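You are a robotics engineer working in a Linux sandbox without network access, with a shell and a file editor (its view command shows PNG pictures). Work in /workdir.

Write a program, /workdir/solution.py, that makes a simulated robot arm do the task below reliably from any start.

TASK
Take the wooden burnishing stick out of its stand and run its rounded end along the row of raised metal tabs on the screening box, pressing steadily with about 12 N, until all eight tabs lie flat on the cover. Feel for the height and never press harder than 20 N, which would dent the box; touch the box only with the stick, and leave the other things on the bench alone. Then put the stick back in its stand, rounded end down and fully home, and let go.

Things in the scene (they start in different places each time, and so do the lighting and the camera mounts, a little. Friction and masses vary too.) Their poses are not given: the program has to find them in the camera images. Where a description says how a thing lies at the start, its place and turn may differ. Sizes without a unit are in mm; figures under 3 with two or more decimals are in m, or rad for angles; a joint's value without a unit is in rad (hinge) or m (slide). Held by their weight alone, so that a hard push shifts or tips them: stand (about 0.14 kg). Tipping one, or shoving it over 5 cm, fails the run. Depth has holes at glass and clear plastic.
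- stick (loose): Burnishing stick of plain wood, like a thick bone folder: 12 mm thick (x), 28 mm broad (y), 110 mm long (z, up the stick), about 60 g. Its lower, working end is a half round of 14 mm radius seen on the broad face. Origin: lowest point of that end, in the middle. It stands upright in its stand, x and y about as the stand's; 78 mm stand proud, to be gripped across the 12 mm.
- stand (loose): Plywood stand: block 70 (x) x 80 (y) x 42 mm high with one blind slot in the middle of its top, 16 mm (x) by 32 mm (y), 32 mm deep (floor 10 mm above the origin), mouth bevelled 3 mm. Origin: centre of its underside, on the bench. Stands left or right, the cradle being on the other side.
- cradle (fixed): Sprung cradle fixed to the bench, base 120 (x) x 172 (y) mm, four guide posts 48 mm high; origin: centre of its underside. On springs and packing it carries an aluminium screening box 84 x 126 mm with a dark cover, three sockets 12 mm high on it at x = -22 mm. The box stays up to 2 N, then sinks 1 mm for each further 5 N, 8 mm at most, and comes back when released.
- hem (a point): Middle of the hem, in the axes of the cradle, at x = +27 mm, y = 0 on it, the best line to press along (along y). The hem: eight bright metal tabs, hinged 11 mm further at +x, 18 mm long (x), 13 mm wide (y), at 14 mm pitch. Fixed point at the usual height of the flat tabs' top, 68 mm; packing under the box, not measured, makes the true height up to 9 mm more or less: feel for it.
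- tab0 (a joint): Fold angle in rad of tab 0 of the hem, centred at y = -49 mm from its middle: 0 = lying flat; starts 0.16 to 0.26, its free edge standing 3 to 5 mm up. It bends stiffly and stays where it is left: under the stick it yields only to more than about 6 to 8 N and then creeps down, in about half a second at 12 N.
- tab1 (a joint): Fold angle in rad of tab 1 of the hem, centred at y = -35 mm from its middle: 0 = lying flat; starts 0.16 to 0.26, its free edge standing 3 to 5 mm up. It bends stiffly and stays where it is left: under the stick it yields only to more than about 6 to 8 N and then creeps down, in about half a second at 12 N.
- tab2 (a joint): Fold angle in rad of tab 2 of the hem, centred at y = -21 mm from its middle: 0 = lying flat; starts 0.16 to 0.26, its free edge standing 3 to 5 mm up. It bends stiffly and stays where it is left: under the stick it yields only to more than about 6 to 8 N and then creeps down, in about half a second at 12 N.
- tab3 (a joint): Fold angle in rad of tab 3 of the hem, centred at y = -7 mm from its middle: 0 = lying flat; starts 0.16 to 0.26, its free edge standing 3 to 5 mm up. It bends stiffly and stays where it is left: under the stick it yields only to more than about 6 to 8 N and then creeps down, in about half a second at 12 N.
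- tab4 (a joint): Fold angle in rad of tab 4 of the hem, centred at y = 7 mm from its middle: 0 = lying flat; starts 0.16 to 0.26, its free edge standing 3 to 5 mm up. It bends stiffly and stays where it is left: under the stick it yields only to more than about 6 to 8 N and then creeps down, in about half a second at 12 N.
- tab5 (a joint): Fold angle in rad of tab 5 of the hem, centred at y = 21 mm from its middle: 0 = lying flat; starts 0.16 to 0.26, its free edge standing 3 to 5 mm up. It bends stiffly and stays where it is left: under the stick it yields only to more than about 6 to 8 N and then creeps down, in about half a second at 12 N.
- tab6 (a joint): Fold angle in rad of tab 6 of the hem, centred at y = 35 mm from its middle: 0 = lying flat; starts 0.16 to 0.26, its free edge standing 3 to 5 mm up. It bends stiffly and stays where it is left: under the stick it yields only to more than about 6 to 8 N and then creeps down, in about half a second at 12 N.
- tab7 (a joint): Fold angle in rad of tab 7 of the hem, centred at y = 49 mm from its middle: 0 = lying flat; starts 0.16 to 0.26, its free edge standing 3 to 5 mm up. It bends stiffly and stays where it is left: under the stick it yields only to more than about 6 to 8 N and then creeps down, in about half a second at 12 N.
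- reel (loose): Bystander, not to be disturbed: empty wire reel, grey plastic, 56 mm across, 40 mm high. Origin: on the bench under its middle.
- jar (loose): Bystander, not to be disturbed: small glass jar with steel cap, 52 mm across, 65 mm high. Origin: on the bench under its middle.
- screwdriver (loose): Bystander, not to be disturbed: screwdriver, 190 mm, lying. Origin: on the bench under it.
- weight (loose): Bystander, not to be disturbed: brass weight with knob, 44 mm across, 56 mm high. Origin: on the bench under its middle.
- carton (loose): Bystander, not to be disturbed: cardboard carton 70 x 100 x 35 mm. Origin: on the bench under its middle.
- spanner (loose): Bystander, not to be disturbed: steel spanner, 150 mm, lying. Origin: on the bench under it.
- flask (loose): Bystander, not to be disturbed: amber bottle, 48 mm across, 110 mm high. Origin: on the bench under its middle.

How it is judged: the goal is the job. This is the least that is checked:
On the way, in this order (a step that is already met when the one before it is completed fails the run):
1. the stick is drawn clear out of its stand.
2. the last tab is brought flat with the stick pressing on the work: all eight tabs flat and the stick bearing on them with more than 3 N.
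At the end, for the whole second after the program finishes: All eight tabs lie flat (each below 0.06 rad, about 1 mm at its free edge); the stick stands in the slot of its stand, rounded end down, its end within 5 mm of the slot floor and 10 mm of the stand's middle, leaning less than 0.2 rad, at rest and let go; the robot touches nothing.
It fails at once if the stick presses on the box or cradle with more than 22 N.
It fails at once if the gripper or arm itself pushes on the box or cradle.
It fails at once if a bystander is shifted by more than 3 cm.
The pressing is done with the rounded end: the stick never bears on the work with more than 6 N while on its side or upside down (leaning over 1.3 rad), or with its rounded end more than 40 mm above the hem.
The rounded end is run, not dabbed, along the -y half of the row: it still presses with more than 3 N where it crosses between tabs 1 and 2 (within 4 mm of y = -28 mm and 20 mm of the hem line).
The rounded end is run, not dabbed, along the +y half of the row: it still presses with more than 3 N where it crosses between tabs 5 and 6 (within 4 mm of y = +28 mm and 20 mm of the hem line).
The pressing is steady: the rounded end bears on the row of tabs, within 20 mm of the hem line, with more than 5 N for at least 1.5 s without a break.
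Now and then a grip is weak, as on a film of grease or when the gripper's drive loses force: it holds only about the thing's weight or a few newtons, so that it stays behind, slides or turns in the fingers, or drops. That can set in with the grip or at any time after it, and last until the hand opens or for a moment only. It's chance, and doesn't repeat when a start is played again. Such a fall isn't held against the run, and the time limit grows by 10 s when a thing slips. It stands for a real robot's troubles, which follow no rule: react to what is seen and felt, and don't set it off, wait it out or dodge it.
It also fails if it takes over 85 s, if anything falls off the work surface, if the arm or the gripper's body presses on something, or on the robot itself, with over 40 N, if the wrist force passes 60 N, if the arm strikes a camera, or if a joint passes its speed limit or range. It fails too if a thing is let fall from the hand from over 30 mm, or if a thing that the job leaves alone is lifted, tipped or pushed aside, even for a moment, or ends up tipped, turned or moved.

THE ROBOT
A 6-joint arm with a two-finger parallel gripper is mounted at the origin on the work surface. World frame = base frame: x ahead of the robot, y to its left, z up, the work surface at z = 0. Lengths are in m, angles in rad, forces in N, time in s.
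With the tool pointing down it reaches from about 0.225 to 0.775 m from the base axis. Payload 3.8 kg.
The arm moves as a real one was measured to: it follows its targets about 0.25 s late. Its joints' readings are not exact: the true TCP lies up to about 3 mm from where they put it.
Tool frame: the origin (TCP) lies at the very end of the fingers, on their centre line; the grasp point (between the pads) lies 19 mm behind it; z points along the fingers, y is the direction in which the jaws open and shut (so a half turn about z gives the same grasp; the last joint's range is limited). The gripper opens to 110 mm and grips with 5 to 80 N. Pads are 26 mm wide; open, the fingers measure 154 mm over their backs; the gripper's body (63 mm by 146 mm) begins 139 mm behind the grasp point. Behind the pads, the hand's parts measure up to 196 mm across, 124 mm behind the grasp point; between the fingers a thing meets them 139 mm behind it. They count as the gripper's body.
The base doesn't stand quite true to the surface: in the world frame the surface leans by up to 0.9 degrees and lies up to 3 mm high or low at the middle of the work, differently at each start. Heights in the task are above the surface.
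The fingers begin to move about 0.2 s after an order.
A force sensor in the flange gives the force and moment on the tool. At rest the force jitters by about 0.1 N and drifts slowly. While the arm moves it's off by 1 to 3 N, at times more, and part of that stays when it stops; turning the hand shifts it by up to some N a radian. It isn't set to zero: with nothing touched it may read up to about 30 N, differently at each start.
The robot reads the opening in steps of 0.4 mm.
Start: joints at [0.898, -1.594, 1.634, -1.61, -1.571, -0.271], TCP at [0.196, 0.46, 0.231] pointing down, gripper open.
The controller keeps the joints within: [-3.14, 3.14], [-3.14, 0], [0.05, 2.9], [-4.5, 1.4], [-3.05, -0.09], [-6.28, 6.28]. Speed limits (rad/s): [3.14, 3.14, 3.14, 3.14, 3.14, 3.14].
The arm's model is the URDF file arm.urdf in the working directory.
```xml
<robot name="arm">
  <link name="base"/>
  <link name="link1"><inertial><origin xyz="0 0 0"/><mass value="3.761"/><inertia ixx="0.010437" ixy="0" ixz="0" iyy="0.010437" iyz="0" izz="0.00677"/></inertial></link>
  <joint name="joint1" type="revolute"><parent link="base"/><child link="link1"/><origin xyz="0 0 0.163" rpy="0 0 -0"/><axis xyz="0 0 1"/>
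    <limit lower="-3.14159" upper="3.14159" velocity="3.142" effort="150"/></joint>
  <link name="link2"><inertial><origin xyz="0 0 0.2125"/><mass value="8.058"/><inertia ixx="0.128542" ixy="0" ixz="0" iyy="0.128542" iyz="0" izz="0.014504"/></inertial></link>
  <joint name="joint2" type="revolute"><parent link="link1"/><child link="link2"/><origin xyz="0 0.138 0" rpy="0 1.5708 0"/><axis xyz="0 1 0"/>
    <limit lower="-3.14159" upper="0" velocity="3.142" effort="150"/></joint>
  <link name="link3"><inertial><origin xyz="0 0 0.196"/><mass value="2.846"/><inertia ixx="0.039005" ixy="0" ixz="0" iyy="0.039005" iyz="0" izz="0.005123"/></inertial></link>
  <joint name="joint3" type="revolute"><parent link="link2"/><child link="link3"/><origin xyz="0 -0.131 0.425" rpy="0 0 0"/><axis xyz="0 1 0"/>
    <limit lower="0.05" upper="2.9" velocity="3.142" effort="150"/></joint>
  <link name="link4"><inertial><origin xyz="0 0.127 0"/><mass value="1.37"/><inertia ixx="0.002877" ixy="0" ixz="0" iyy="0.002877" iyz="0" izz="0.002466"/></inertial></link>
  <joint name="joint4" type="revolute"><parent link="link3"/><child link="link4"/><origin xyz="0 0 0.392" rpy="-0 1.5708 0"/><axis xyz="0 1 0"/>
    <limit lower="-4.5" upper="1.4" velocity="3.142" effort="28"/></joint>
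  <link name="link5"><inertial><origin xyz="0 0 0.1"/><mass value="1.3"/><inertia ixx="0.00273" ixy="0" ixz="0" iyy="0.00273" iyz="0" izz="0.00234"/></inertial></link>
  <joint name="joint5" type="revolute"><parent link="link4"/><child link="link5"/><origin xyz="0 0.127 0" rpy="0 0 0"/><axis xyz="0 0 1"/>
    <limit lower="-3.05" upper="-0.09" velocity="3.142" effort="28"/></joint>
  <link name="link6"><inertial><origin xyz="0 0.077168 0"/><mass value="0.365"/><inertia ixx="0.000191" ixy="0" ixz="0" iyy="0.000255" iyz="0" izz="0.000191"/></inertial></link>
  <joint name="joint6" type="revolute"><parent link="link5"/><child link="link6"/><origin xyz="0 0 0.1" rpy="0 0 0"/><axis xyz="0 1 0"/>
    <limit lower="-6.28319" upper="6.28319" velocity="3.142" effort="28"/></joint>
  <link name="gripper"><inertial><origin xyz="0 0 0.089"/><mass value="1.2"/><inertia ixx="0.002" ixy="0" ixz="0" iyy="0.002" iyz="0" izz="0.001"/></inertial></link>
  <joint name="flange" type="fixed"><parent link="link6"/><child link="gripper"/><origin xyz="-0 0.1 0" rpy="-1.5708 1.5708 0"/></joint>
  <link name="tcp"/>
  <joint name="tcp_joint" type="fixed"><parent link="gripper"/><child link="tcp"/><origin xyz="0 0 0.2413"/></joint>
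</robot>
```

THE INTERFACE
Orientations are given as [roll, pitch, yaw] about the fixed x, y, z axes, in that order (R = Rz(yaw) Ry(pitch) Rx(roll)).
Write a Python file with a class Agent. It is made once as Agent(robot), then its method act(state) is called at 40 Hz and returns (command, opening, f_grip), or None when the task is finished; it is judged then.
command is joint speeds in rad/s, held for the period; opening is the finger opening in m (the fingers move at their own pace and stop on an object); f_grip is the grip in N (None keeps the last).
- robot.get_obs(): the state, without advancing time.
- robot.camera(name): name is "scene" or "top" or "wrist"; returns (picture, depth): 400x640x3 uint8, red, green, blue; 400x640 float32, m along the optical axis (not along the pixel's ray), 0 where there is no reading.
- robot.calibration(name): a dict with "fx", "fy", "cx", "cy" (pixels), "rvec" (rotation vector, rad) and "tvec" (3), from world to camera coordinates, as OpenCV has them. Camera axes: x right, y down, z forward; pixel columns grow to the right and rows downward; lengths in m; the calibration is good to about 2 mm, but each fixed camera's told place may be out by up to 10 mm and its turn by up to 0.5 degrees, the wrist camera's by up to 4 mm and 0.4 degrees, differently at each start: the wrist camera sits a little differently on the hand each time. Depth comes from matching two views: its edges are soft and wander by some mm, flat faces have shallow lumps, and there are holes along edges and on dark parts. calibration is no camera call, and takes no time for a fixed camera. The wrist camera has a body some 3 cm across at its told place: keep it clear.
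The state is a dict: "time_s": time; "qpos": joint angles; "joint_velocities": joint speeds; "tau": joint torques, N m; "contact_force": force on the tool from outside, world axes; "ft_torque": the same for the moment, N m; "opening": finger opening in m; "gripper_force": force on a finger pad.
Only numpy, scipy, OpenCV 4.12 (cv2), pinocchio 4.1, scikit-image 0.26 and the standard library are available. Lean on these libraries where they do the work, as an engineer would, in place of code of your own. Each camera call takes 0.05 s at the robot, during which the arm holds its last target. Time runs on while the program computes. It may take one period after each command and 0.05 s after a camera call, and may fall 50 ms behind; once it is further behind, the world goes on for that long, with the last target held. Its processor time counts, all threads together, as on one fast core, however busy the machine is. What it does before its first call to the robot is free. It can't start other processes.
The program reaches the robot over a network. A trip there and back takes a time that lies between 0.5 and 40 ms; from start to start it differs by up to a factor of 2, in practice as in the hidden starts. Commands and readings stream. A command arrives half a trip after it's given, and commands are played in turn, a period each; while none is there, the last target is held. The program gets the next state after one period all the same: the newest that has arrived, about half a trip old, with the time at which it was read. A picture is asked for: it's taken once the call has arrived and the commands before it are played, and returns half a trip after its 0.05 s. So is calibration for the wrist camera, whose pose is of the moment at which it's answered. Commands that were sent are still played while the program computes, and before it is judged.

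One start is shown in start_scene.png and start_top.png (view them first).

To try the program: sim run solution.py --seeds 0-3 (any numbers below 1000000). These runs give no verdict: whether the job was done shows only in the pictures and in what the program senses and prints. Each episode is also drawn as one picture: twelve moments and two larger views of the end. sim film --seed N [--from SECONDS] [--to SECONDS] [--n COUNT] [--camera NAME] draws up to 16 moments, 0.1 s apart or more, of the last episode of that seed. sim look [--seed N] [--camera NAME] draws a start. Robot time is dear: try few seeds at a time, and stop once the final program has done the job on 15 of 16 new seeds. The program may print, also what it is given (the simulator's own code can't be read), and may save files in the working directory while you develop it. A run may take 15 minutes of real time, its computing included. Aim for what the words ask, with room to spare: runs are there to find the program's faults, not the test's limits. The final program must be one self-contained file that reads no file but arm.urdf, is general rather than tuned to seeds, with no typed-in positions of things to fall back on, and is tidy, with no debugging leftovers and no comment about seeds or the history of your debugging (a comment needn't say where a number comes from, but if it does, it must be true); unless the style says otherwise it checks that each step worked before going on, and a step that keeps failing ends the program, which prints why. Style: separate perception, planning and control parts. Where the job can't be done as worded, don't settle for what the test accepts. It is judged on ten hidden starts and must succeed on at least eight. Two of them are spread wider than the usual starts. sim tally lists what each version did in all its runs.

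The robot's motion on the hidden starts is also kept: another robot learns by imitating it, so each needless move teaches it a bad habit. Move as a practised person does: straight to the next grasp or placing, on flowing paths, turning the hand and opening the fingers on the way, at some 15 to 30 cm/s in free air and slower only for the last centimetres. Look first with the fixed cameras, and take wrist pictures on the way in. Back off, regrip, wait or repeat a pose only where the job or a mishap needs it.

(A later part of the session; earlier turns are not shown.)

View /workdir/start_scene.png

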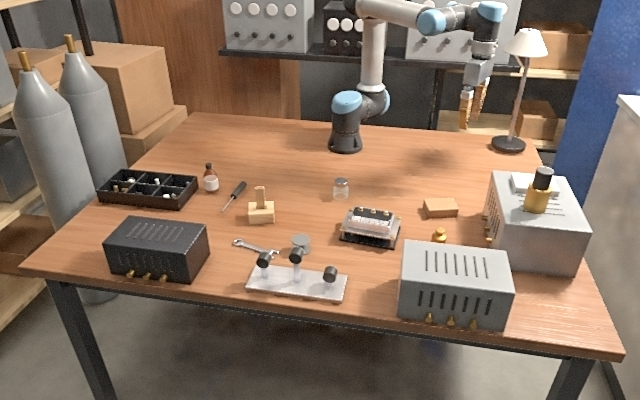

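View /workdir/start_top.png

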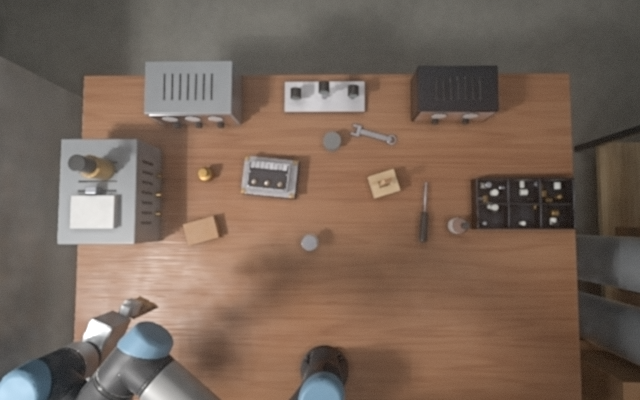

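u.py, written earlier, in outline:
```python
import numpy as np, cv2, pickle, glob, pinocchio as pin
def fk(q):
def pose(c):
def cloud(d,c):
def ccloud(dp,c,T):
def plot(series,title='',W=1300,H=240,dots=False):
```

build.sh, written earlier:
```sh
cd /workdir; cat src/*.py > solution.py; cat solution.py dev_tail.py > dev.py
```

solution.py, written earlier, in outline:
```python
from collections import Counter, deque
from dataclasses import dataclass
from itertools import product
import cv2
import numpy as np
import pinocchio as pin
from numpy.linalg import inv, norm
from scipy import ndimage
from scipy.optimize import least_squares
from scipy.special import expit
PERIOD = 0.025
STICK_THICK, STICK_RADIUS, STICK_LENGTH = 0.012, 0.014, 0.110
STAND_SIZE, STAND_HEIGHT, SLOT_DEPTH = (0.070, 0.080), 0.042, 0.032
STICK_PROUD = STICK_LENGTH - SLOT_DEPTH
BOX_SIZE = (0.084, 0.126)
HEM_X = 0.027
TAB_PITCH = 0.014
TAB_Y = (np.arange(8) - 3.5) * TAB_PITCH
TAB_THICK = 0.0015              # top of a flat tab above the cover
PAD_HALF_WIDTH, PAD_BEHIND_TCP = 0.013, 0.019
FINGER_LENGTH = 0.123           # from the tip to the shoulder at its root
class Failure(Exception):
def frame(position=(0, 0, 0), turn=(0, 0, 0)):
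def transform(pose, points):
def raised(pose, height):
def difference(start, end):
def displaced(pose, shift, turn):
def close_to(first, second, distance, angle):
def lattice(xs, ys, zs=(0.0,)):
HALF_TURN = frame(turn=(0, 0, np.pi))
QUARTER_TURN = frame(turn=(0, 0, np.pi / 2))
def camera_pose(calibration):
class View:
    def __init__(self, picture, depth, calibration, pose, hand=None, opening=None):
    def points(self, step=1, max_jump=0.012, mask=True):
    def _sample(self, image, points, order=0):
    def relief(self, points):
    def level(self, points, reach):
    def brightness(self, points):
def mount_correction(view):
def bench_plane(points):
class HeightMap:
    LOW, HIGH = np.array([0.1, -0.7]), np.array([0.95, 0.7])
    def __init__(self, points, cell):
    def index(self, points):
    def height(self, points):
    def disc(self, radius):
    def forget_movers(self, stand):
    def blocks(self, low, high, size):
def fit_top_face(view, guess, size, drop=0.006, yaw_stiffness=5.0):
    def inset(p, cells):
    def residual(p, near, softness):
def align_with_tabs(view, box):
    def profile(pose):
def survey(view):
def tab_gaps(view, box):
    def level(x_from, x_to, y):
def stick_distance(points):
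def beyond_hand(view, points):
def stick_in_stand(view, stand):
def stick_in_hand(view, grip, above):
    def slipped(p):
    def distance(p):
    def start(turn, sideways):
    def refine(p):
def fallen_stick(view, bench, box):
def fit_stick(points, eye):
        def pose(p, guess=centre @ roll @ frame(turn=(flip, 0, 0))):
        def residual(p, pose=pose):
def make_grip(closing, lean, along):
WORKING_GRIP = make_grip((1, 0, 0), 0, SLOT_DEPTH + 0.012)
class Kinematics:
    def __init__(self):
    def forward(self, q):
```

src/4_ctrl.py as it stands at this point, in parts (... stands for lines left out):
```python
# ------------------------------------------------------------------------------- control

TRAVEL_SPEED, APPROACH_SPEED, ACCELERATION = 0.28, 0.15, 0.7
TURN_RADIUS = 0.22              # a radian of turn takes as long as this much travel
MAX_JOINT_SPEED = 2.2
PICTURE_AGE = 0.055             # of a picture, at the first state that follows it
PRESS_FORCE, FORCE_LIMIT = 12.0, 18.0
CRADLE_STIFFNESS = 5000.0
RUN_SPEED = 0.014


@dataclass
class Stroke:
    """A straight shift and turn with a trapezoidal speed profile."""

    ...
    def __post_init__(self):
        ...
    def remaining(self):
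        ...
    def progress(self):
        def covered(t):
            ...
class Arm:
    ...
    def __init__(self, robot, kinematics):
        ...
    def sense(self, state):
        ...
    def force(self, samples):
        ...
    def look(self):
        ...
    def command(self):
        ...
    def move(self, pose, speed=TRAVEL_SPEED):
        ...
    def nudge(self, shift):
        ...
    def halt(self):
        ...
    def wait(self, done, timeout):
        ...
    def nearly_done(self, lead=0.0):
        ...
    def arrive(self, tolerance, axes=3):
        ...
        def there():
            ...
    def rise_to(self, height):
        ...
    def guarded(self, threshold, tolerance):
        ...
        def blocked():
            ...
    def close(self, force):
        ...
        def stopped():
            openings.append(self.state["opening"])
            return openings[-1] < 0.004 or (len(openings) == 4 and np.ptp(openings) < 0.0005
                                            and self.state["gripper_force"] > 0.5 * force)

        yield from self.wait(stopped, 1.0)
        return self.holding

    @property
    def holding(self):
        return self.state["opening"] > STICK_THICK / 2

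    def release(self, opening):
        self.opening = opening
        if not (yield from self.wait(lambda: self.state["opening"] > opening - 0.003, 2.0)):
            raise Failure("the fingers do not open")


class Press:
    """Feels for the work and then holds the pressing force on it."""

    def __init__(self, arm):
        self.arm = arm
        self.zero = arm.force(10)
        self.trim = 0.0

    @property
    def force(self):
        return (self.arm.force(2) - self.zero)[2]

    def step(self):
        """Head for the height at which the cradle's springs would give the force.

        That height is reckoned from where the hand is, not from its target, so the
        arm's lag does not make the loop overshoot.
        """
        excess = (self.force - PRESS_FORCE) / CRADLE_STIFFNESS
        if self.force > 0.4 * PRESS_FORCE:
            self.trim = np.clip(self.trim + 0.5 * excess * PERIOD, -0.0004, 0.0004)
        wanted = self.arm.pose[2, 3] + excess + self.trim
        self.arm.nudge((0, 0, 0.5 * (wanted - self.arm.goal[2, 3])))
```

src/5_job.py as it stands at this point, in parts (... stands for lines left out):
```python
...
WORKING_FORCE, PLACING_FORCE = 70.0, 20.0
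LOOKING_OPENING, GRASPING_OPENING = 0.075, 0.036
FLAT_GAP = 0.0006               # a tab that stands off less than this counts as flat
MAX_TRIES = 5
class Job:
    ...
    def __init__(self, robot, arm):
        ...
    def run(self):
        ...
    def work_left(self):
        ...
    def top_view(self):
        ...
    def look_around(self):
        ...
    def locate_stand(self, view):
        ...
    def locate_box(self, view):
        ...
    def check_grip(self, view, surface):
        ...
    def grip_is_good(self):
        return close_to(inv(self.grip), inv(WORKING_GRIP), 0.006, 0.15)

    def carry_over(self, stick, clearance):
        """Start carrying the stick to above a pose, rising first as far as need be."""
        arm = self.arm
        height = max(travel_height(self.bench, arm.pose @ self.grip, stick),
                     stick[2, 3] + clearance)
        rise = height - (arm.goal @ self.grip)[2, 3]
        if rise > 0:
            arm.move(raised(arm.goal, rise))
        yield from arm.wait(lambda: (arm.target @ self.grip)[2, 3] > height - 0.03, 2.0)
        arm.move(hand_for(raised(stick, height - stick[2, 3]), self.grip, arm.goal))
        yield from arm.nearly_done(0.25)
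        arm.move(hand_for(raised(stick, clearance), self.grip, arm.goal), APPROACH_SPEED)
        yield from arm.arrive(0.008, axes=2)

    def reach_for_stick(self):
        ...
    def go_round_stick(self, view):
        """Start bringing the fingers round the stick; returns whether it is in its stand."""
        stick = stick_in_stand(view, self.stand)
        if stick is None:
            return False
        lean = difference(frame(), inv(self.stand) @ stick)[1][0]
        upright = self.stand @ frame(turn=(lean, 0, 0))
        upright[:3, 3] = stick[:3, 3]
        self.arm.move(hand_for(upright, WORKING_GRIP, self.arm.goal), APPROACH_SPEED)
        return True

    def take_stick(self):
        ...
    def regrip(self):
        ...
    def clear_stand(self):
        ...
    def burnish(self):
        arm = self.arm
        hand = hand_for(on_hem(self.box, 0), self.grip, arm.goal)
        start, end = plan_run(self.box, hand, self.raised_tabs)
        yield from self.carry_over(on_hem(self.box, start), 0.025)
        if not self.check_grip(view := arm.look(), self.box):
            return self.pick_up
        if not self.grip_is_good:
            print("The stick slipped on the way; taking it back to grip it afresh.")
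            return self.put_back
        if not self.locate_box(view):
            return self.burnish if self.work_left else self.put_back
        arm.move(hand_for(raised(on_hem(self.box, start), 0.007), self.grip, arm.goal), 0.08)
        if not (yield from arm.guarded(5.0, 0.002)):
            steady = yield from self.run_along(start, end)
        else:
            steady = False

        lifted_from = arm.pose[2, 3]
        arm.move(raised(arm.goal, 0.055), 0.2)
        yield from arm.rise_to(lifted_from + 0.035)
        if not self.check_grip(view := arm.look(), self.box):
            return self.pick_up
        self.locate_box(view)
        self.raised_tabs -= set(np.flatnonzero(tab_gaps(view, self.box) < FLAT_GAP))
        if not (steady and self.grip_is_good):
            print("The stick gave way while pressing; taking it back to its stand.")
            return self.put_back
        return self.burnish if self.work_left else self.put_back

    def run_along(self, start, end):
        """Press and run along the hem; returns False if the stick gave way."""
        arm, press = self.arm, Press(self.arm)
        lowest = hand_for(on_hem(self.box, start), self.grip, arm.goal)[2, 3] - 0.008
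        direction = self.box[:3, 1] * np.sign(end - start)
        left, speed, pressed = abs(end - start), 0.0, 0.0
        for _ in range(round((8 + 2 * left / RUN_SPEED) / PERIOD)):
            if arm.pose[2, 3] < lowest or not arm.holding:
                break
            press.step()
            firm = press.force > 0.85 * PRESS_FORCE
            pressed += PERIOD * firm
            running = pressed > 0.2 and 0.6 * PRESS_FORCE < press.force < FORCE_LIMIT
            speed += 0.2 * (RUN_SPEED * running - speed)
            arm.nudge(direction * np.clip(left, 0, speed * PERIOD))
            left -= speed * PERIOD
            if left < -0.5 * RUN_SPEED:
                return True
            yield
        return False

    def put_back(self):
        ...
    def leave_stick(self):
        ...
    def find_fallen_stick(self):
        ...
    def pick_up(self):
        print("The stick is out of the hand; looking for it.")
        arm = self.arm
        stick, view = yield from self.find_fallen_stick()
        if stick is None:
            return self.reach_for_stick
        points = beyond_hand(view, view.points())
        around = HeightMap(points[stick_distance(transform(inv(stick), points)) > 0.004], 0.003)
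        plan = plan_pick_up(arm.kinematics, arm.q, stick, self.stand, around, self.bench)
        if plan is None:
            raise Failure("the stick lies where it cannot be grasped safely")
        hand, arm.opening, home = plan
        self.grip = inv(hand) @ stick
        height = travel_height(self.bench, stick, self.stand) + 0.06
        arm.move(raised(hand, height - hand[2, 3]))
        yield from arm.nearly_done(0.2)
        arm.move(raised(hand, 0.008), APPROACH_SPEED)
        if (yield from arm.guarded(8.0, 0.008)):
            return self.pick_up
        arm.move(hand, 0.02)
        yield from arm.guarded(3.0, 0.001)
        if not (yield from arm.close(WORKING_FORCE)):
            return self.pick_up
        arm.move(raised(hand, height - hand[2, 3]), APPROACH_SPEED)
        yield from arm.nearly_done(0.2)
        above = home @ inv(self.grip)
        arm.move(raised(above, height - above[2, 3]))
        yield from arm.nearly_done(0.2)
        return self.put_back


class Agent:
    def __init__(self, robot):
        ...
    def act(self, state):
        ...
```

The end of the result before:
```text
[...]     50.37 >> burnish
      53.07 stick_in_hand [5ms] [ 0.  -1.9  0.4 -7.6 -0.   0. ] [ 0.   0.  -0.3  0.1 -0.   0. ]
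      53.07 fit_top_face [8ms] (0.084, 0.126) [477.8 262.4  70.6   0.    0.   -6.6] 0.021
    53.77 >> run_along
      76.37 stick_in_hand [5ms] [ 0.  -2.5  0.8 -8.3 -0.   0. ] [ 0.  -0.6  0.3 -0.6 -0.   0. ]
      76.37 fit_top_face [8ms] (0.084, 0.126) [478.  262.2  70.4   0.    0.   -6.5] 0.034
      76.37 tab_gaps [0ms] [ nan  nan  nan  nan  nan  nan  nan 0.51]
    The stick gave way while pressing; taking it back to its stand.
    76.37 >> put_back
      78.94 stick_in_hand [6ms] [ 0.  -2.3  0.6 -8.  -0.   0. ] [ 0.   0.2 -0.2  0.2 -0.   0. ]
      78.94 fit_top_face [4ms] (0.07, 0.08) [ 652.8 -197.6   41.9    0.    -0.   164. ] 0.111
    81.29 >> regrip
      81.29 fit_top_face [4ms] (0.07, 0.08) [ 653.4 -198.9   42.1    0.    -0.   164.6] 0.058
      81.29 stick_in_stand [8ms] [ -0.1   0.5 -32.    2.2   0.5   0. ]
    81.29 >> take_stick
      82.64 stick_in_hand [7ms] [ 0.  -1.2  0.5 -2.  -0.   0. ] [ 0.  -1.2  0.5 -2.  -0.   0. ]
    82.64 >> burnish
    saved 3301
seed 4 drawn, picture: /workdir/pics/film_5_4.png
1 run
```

```bash
cd /workdir; cat > pl.py <<'E'
from u import *
import sys
R=pickle.load(open(sorted(glob.glob('data/run*'))[int(sys.argv[1])],'rb'));a,b=(map(float,sys.argv[2:4]) if len(sys.argv)>2 else (0,99))
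L=[l for l in R['log'] if a<=l[0]['time_s']<=b];t=np.array([l[0]['time_s'] for l in L]);Fo=np.array([l[0]['contact_force'] for l in L]);Fo-=Fo[:3].mean(0)
P=np.array([l[1][:3,3] for l in L])*1000;C=np.array([l[2][:3,3] for l in L])*1000
cv2.imwrite('pics/a.png',np.vstack([plot([(t,Fo[:,k]) for k in range(3)],'F xyz'),plot([(t,P[:,2]),(t,C[:,2])],'z meas/target'),plot([(t,P[:,k]-P[0,k]) for k in(0,1)],'xy'),plot([(t[1:],np.linalg.norm(np.diff(P,axis=0),axis=1)/np.maximum(np.diff(t),.01))],'speed'),plot([(t,[l[0]['opening']*1000 for l in L]),(t,[l[0]['gripper_force'] for l in L])],'opening, grip')]))
E
python pl.py -1 8.7 14; cp pics/a.png pics/b.png; python pl.py -1 33 45
```

View /workdir/pics/b.png

View /workdir/pics/a.png

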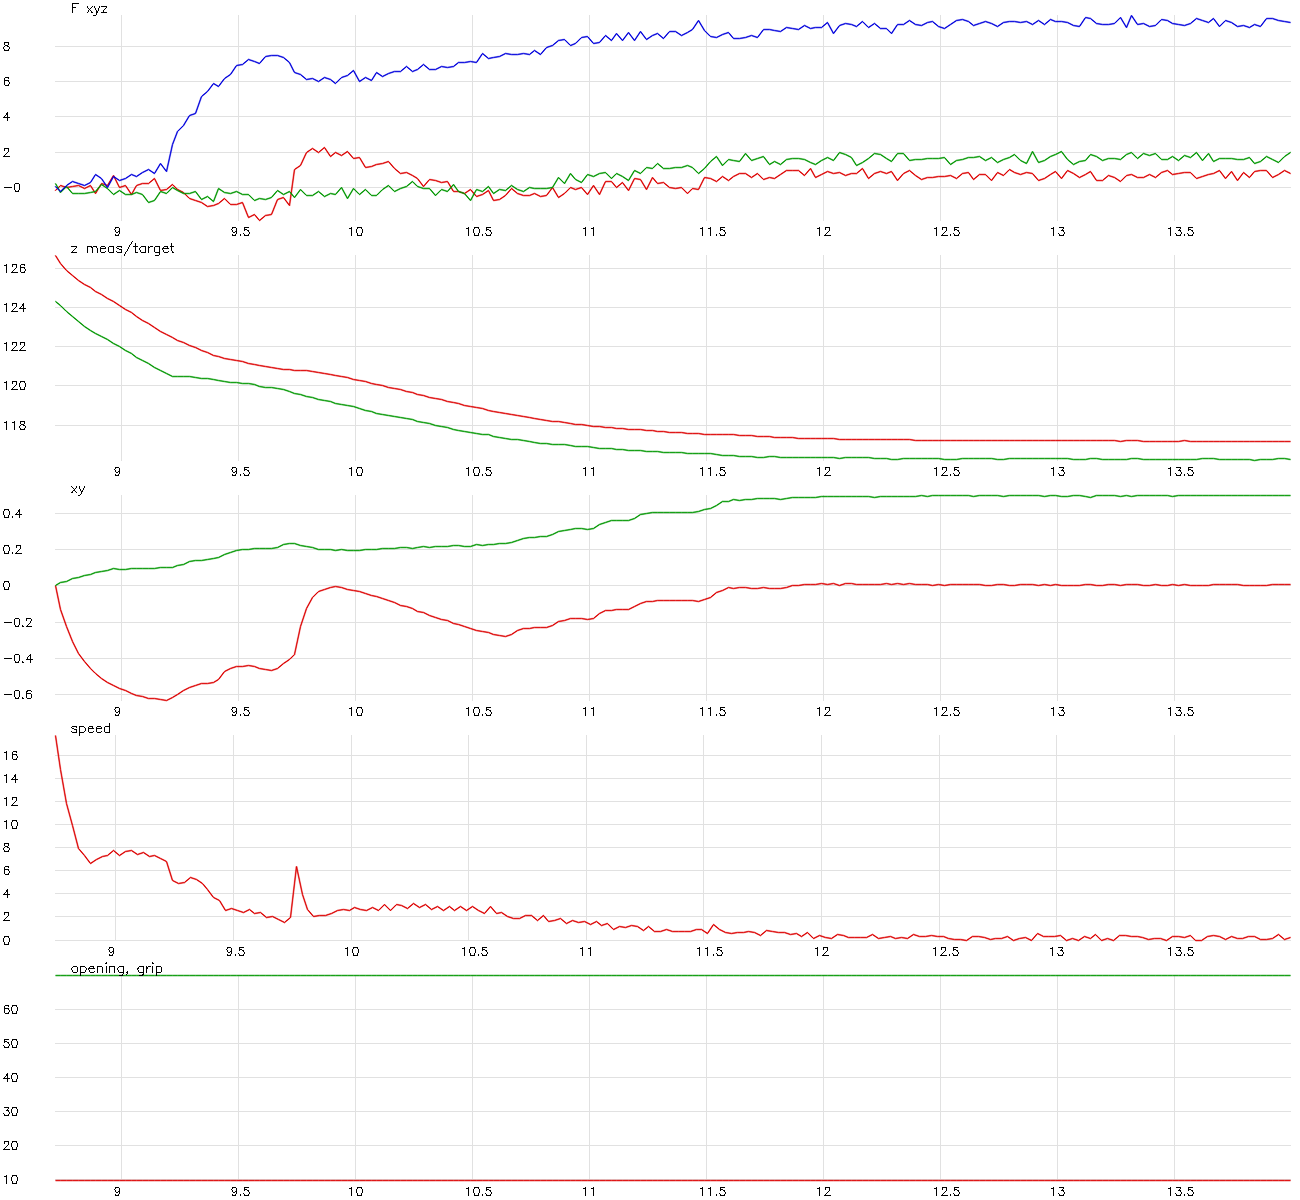

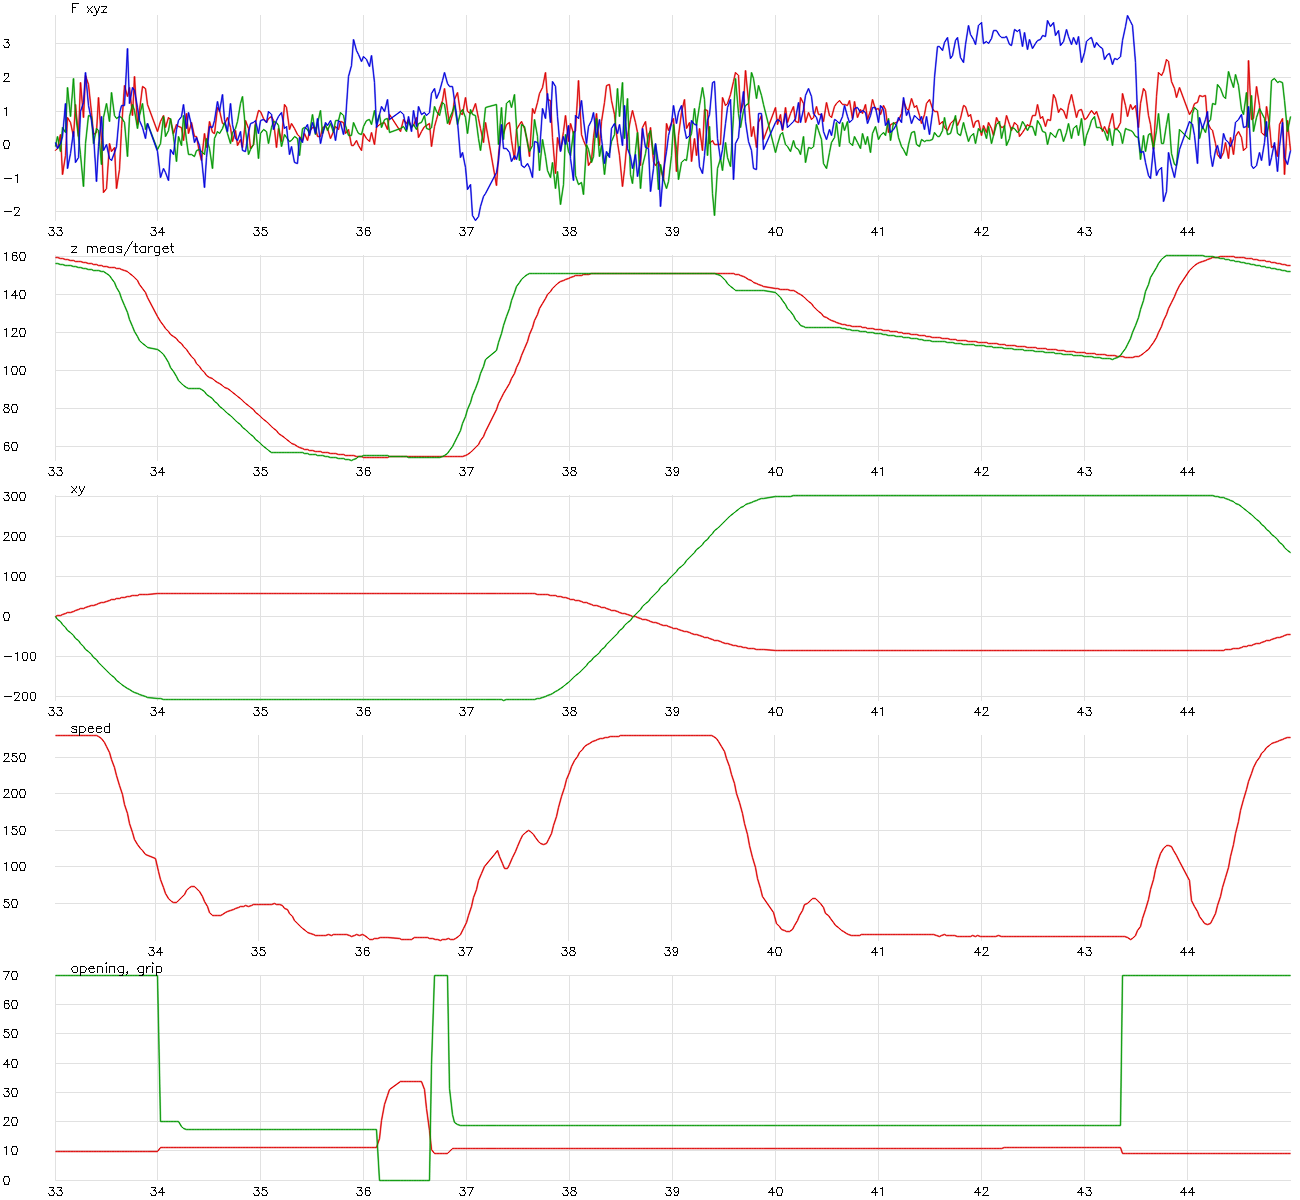

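```bash
cd /workdir; sim film --seed 4 --from 48.6 --to 50.2 --n 9 --camera wrist; python pl.py -1 46.3 51; ls -t pics | head -3
```

View /workdir/pics/a.png

```text
picture: /workdir/pics/part_0_4.png
a.png
part_0_4.png
b.png
```

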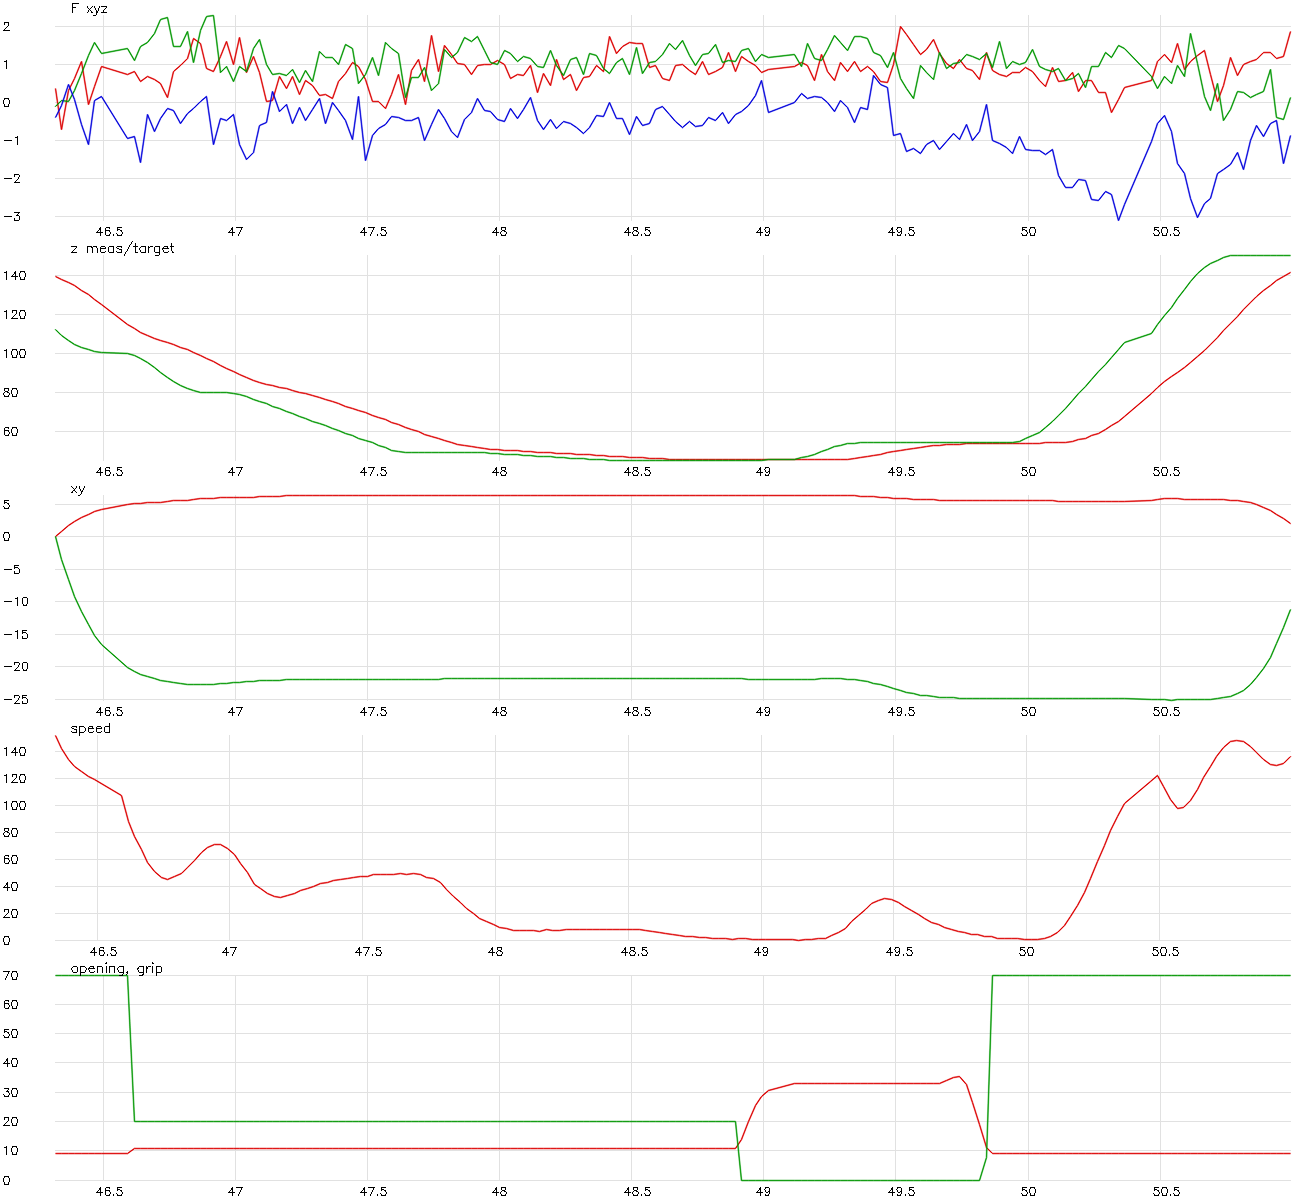

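View /workdir/pics/part_0_4.png

```bash
cd /workdir; cat >> u.py <<'E'
def load(i):
    import solution as S
    R=pickle.load(open(sorted(glob.glob('/workdir/data/run*'))[i],'rb'));V=[]
    for d in R['views']:
        v=S.View.__new__(S.View);v.__dict__.update(d);V.append(v)
    return R,V
def sh(T):return None if T is None else np.r_[T[:3,3]*1000,np.degrees(pin.rpy.matrixToRpy(T[:3,:3]))].round(1)
E
cat > a.py <<'E'
from u import *
from solution import *
R,V=load(-1);ims=[];pics=[]
for e in [e for e in R['ev'] if e[1] in('stick_in_hand','stick_in_stand')][:10]:
    v=V[e[2]];P=transform(inv(v.hand),v.points());P=P[np.all(abs(P)<(.05,.003,.09),1)]*1000
    ims.append(plot([(np.r_[P[:,0],-50,50],-np.r_[P[:,2],-90,90])],f'{e[0]:.1f} {e[1]}',300,450,True));pics.append(cv2.resize(v.picture[160:310,290:390,::-1],(300,450)))
cv2.imwrite('pics/b.png',np.vstack([np.hstack(ims[:5]),np.hstack(ims[5:]),np.hstack(pics[5:])]))
E
python a.py
```

View /workdir/pics/b.png

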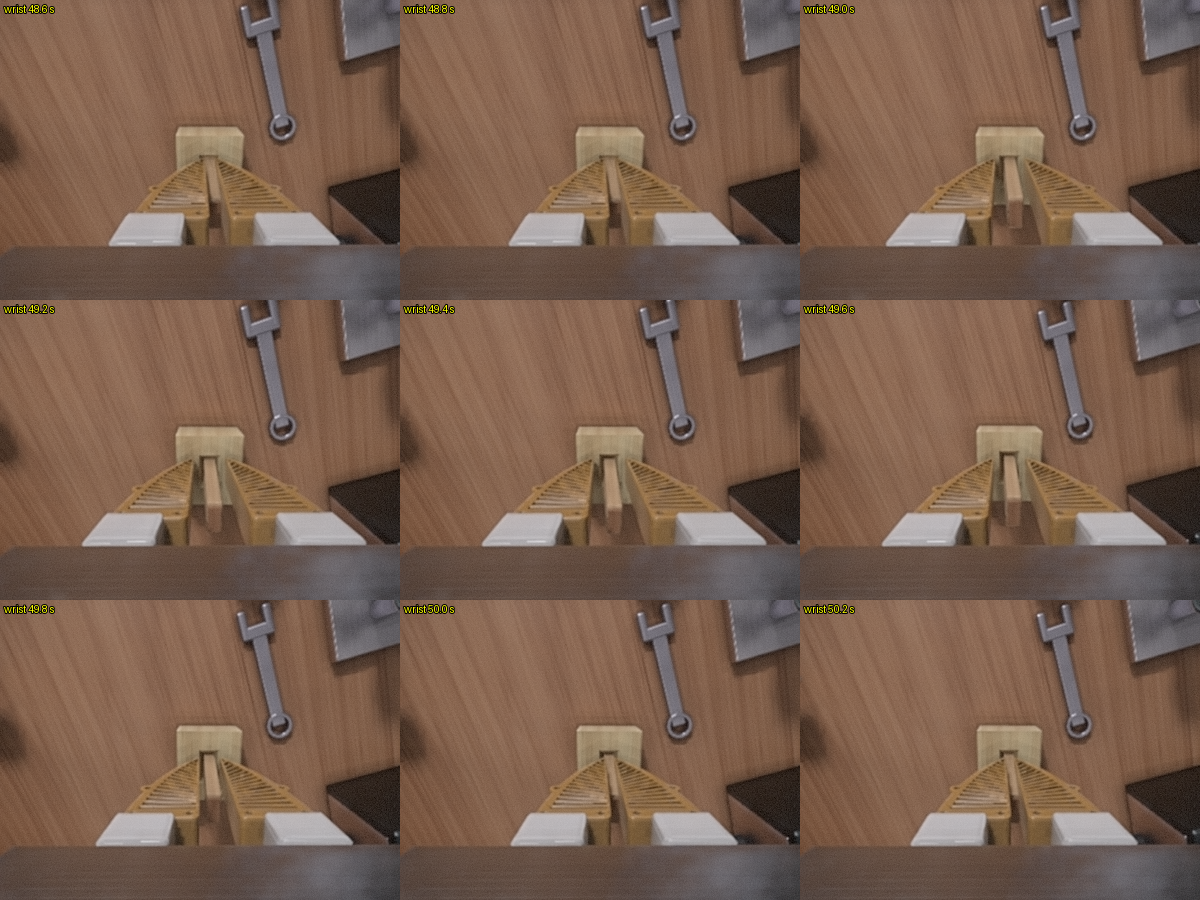

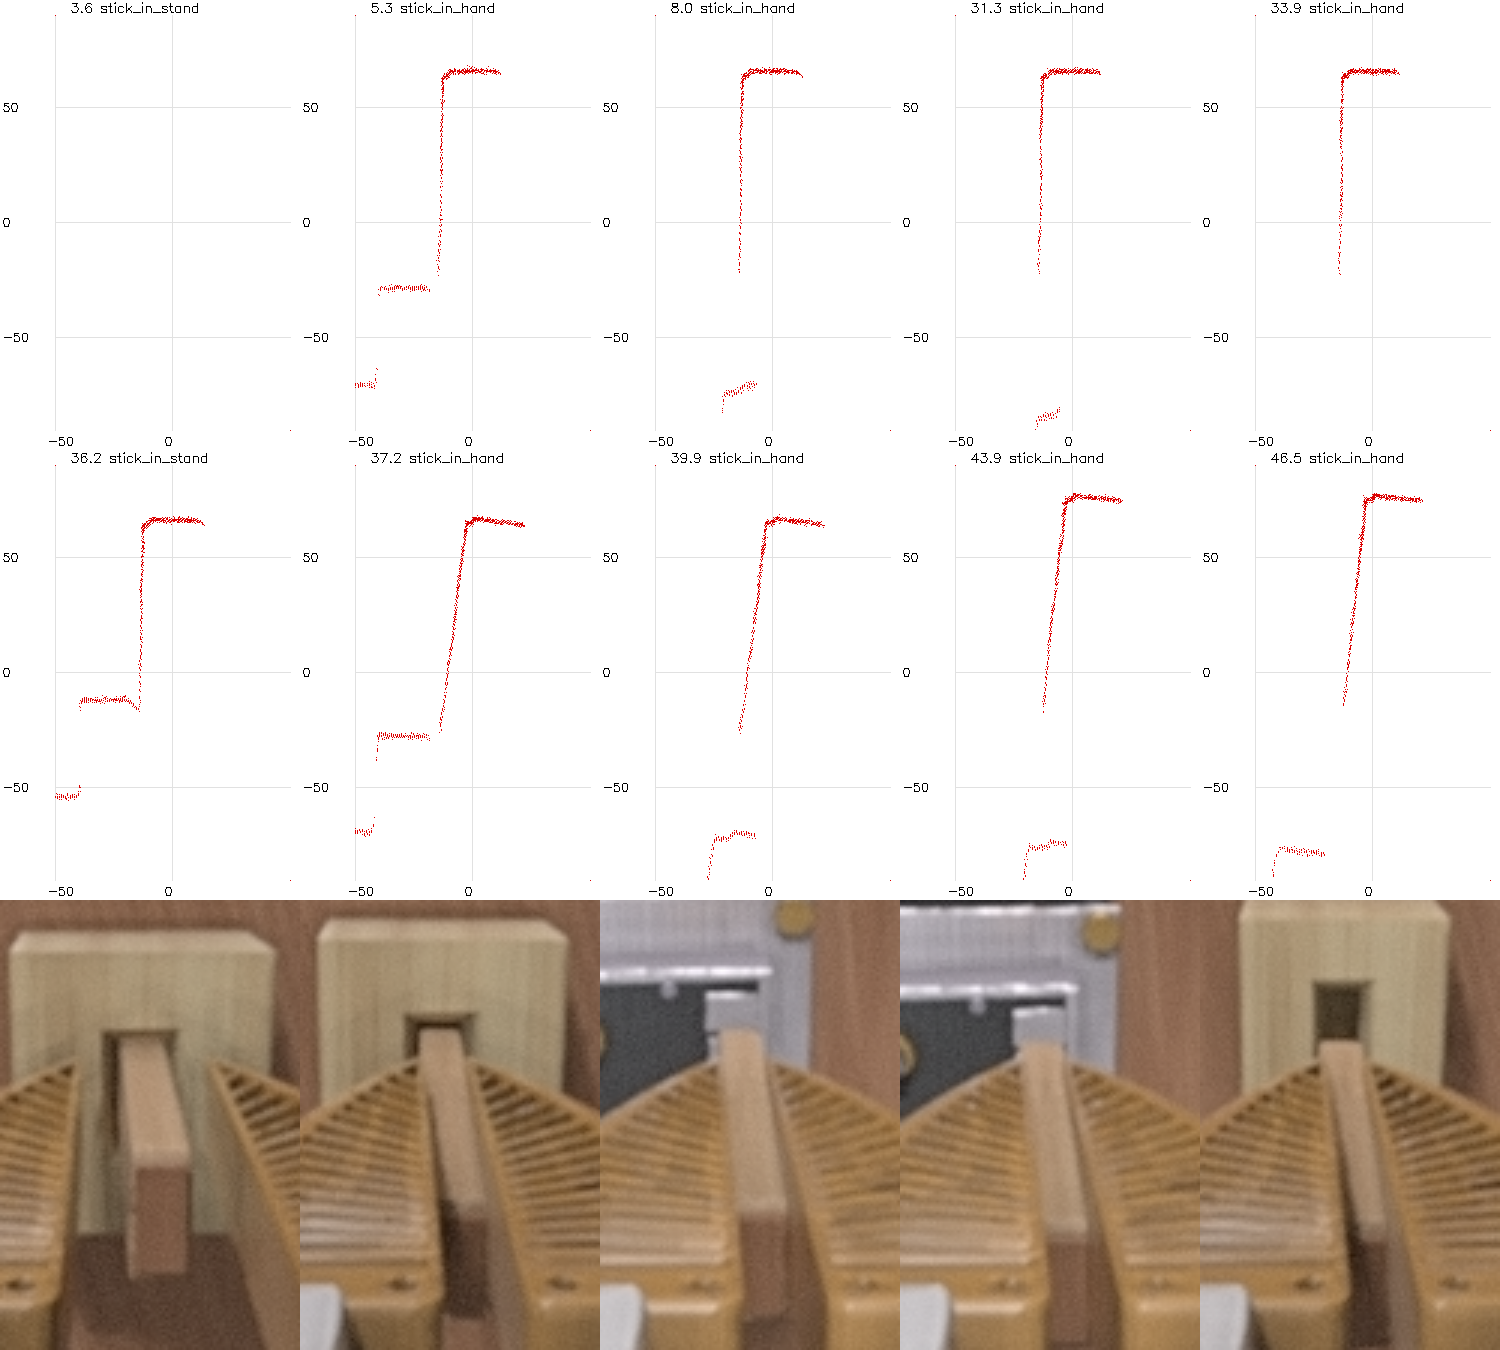

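```bash
cd /workdir; cat > ed.py <<'E'
def rep(f,*pairs):
    f='/workdir/'+f;s=open(f).read()
    for a,b in zip(pairs[::2],pairs[1::2]):
        assert s.count(a)==1,(s.count(a),a);s=s.replace(a,b)
    open(f,'w').write(s)
def between(f,a,b,new):
    f='/workdir/'+f;s=open(f).read();i=s.index(a);j=s.index(b,i) if b else len(s);open(f,'w').write(s[:i]+new+s[j:])
E
python - <<'E'
from ed import *
between('src/4_ctrl.py','class Press:',None,'''class Press:
    """Feels for the work and then holds the pressing force on it (a Smith predictor)."""

    def __init__(self, arm):
        self.arm = arm
        self.zero = arm.force(6)
        self.sent = deque([arm.target[2, 3]] * ARM_DELAY_PERIODS)
        self.unloaded_height = arm.pose[2, 3]

    @property
    def force(self):
        return (self.arm.force(2) - self.zero)[2]

    def step(self):
        """Head for the height that gives the force, counting motion that is still to come."""
        self.sent.append(self.arm.target[2, 3])
        self.unloaded_height += (self.sent.popleft() - self.unloaded_height) * PERIOD / ARM_LAG
        change = max((self.force - PRESS_FORCE) / PRESS_STIFFNESS, -0.003)
        self.arm.nudge((0, 0, 0.5 * (self.unloaded_height + change - self.arm.goal[2, 3])))


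''')
rep('src/4_ctrl.py','CRADLE_STIFFNESS = 5000.0\n',"PRESS_STIFFNESS = 3200.0        # the cradle's springs in series with the arm's own give\n",
'PICTURE_AGE =','ARM_DELAY_PERIODS, ARM_LAG = 3, 0.19\nPICTURE_AGE =',
'''    def release(self''','''    @property
    def gripping_firmly(self):
        return self.state["gripper_force"] > 0.6 * self.grip_force

    def release(self''','and self.state["gripper_force"] > 0.5 * force)','and self.gripping_firmly)')
rep('src/5_job.py','return close_to(inv(self.grip), inv(WORKING_GRIP), 0.006, 0.15)','''return self.arm.gripping_firmly and close_to(inv(self.grip), inv(WORKING_GRIP), 0.006, 0.2)''',
'''        yield from arm.nearly_done(0.25)
        arm.move(hand_for(raised(stick, clearance), self.grip, arm.goal), APPROACH_SPEED)
''','''        yield from arm.nearly_done(0.2)
        descent = height - stick[2, 3] - clearance
        arm.move(raised(arm.goal, -descent), np.clip(descent / 0.45, 0.03, APPROACH_SPEED))
''',
'''        lean = difference(frame(), inv(self.stand) @ stick)[1][0]
        upright = self.stand @ frame(turn=(lean, 0, 0))
        upright[:3, 3] = stick[:3, 3]
        self.arm.move(hand_for(upright, WORKING_GRIP, self.arm.goal), APPROACH_SPEED)
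''','''        grasp = hand_for(seated(self.stand), WORKING_GRIP, self.arm.goal)
        grasp[:3, 3] = (stick @ inv(WORKING_GRIP))[:3, 3]
        self.arm.move(grasp, APPROACH_SPEED)
''','on_hem(self.box, start), 0.025)','on_hem(self.box, start), 0.018)',
'raised(arm.goal, 0.055), 0.2)','raised(arm.goal, 0.07), APPROACH_SPEED)','8 + 2 * left / RUN_SPEED','6 + 1.5 * left / RUN_SPEED')
E
sh build.sh; sim run dev.py --seeds 5; python pl.py -1
```

View /workdir/pics/a.png

```text
seed 5: ran (69.54 s, 0.14 s of it while the program computed)
  peaks (forces smoothed over 0.04 s; joint_speed as a share of its limit): {'wrist_N': 15.11, 'joint_speed': 0.27}
  printed:
      0.02 fit_top_face [8ms] (0.07, 0.08) [462.  290.1  41.1   0.   -0.  158.3] 0.13
      0.02 fit_top_face [8ms] (0.07, 0.08) [ 461.   288.    41.4    0.     0.  -123. ] 0.291
      0.02 fit_top_face [8ms] (0.084, 0.126) [ 596.6 -199.1   67.2    0.    -0.     9.5] 0.056
      0.02 align_with_tabs [4ms] [ 596.6 -199.1   67.2    0.    -0.     9.1]
      0.02 mount_correction [31ms] [ 3.9  1.2 -1.1]
    0.02 >> reach_for_stick
      1.87 fit_top_face [7ms] (0.07, 0.08) [460.4 289.6  45.6   0.   -0.  157.2] 0.053
      1.87 stick_in_stand [12ms] [ -0.    0.2 -32.7   0.9   0.    0. ]
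    1.87 >> take_stick
      3.62 stick_in_hand [7ms] [ 0.   0.2 -0.8 -0.9 -0.   0. ] [ 0.   0.2 -0.8 -0.9 -0.   0. ]
    3.62 >> burnish
      6.08 stick_in_hand [5ms] [ 0.  -0.1 -0.9 -1.1 -0.   0. ] [ 0.  -0.3 -0.1 -0.2 -0.   0. ]
      6.08 fit_top_face [8ms] (0.084, 0.126) [ 599.5 -201.5   70.9    0.    -0.     9.2] 0.03
    6.72 >> run_along
      16.70 stick_in_hand [4ms] [ 0.  -0.4 -1.1 -1.5 -0.   0. ] [ 0.  -0.3 -0.2 -0.4 -0.   0. ]
      16.70 fit_top_face [8ms] (0.084, 0.126) [ 598.9 -202.2   70.8    0.    -0.     9.2] 0.028
      16.70 tab_gaps [4ms] [ nan 0.9  1.13 1.   0.85 0.92 0.82 0.67]
    16.70 >> burnish
      17.73 stick_in_hand [8ms] [ 0.  -0.4 -1.1 -1.2 -0.   0. ] [ 0.   0.1 -0.   0.3 -0.   0. ]
      17.73 fit_top_face [8ms] (0.084, 0.126) [ 599.4 -201.1   70.6    0.    -0.     9.2] 0.017
    18.36 >> run_along
      28.03 stick_in_hand [6ms] [ 0.  -0.2 -0.9 -1.1 -0.   0. ] [ 0.   0.2  0.2  0.1 -0.   0. ]
      28.03 fit_top_face [8ms] (0.084, 0.126) [ 599.1 -202.    70.6    0.    -0.     9.2] 0.022
      28.03 tab_gaps [4ms] [ nan 1.01 0.78 0.87 0.83 1.   0.99 0.89]
    28.03 >> burnish
      29.07 stick_in_hand [4ms] [ 0.  -0.5 -1.  -1.3 -0.   0. ] [ 0.  -0.3 -0.1 -0.2 -0.   0. ]
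      29.07 fit_top_face [4ms] (0.084, 0.126) [ 599.4 -201.3   70.3    0.    -0.     9.2] 0.026
    29.69 >> run_along
      39.32 stick_in_hand [6ms] [ 0.  -0.6 -1.1 -1.4 -0.   0. ] [ 0.  -0.1 -0.2 -0.1 -0.   0. ]
      39.32 fit_top_face [10ms] (0.084, 0.126) [ 599.  -202.3   70.4    0.    -0.     9.3] 0.018
      39.32 tab_gaps [0ms] [ nan 1.21 0.9  0.77 1.02 0.81 1.12 0.81]
    39.32 >> burnish
      40.35 stick_in_hand [7ms] [ 0.   0.3 -0.7 -0.9 -0.   0. ] [ 0.   0.8  0.4  0.5 -0.   0. ]
      40.35 fit_top_face [8ms] (0.084, 0.126) [ 599.1 -201.    70.2    0.    -0.     9.4] 0.02
    41.00 >> run_along
      50.60 stick_in_hand [7ms] [ 0.  -0.2 -1.  -1.2 -0.   0. ] [ 0.  -0.4 -0.3 -0.4 -0.   0. ]
      50.60 fit_top_face [12ms] (0.084, 0.126) [ 599.  -202.2   70.1    0.    -0.     9.4] 0.015
      50.60 tab_gaps [0ms] [ nan 1.03 0.59 0.72 0.86 1.21 1.1  1.06]
    50.60 >> burnish
      51.63 stick_in_hand [8ms] [ 0.  -0.3 -0.8 -1.3 -0.   0. ] [ 0.  -0.1  0.2 -0.  -0.   0. ]
      51.63 fit_top_face [4ms] (0.084, 0.126) [ 599.2 -201.    70.1    0.    -0.     9.4] 0.028
    52.26 >> run_along
      61.88 stick_in_hand [5ms] [ 0.  -0.4 -1.1 -1.3 -0.   0. ] [ 0.  -0.1 -0.3 -0.1 -0.   0. ]
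      61.88 fit_top_face [8ms] (0.084, 0.126) [ 598.9 -201.9   70.     0.    -0.     9.4] 0.024
      61.88 tab_gaps [0ms] [ nan 0.54 0.7  1.18 0.94 0.91 1.38 0.82]
    61.88 >> put_back
      64.59 stick_in_hand [6ms] [ 0.  -0.1 -0.9 -1.1 -0.   0. ] [ 0.   0.3  0.2  0.2 -0.   0. ]
      64.59 fit_top_face [8ms] (0.07, 0.08) [460.1 290.1  45.3   0.   -0.  157.2] 0.142
    67.17 >> leave_stick
      68.07 fit_top_face [7ms] (0.07, 0.08) [460.6 290.3  45.8   0.   -0.  156.8] 0.05
      68.07 stick_in_stand [8ms] [ -0.    1.1 -32.7   4.4   0.1   0. ]
    Stopped: tabs [0, 3, 4, 5, 6, 7] would not lie flat.
    saved 2674
seed 5 drawn, picture: /workdir/pics/film_6_5.png
1 run
```

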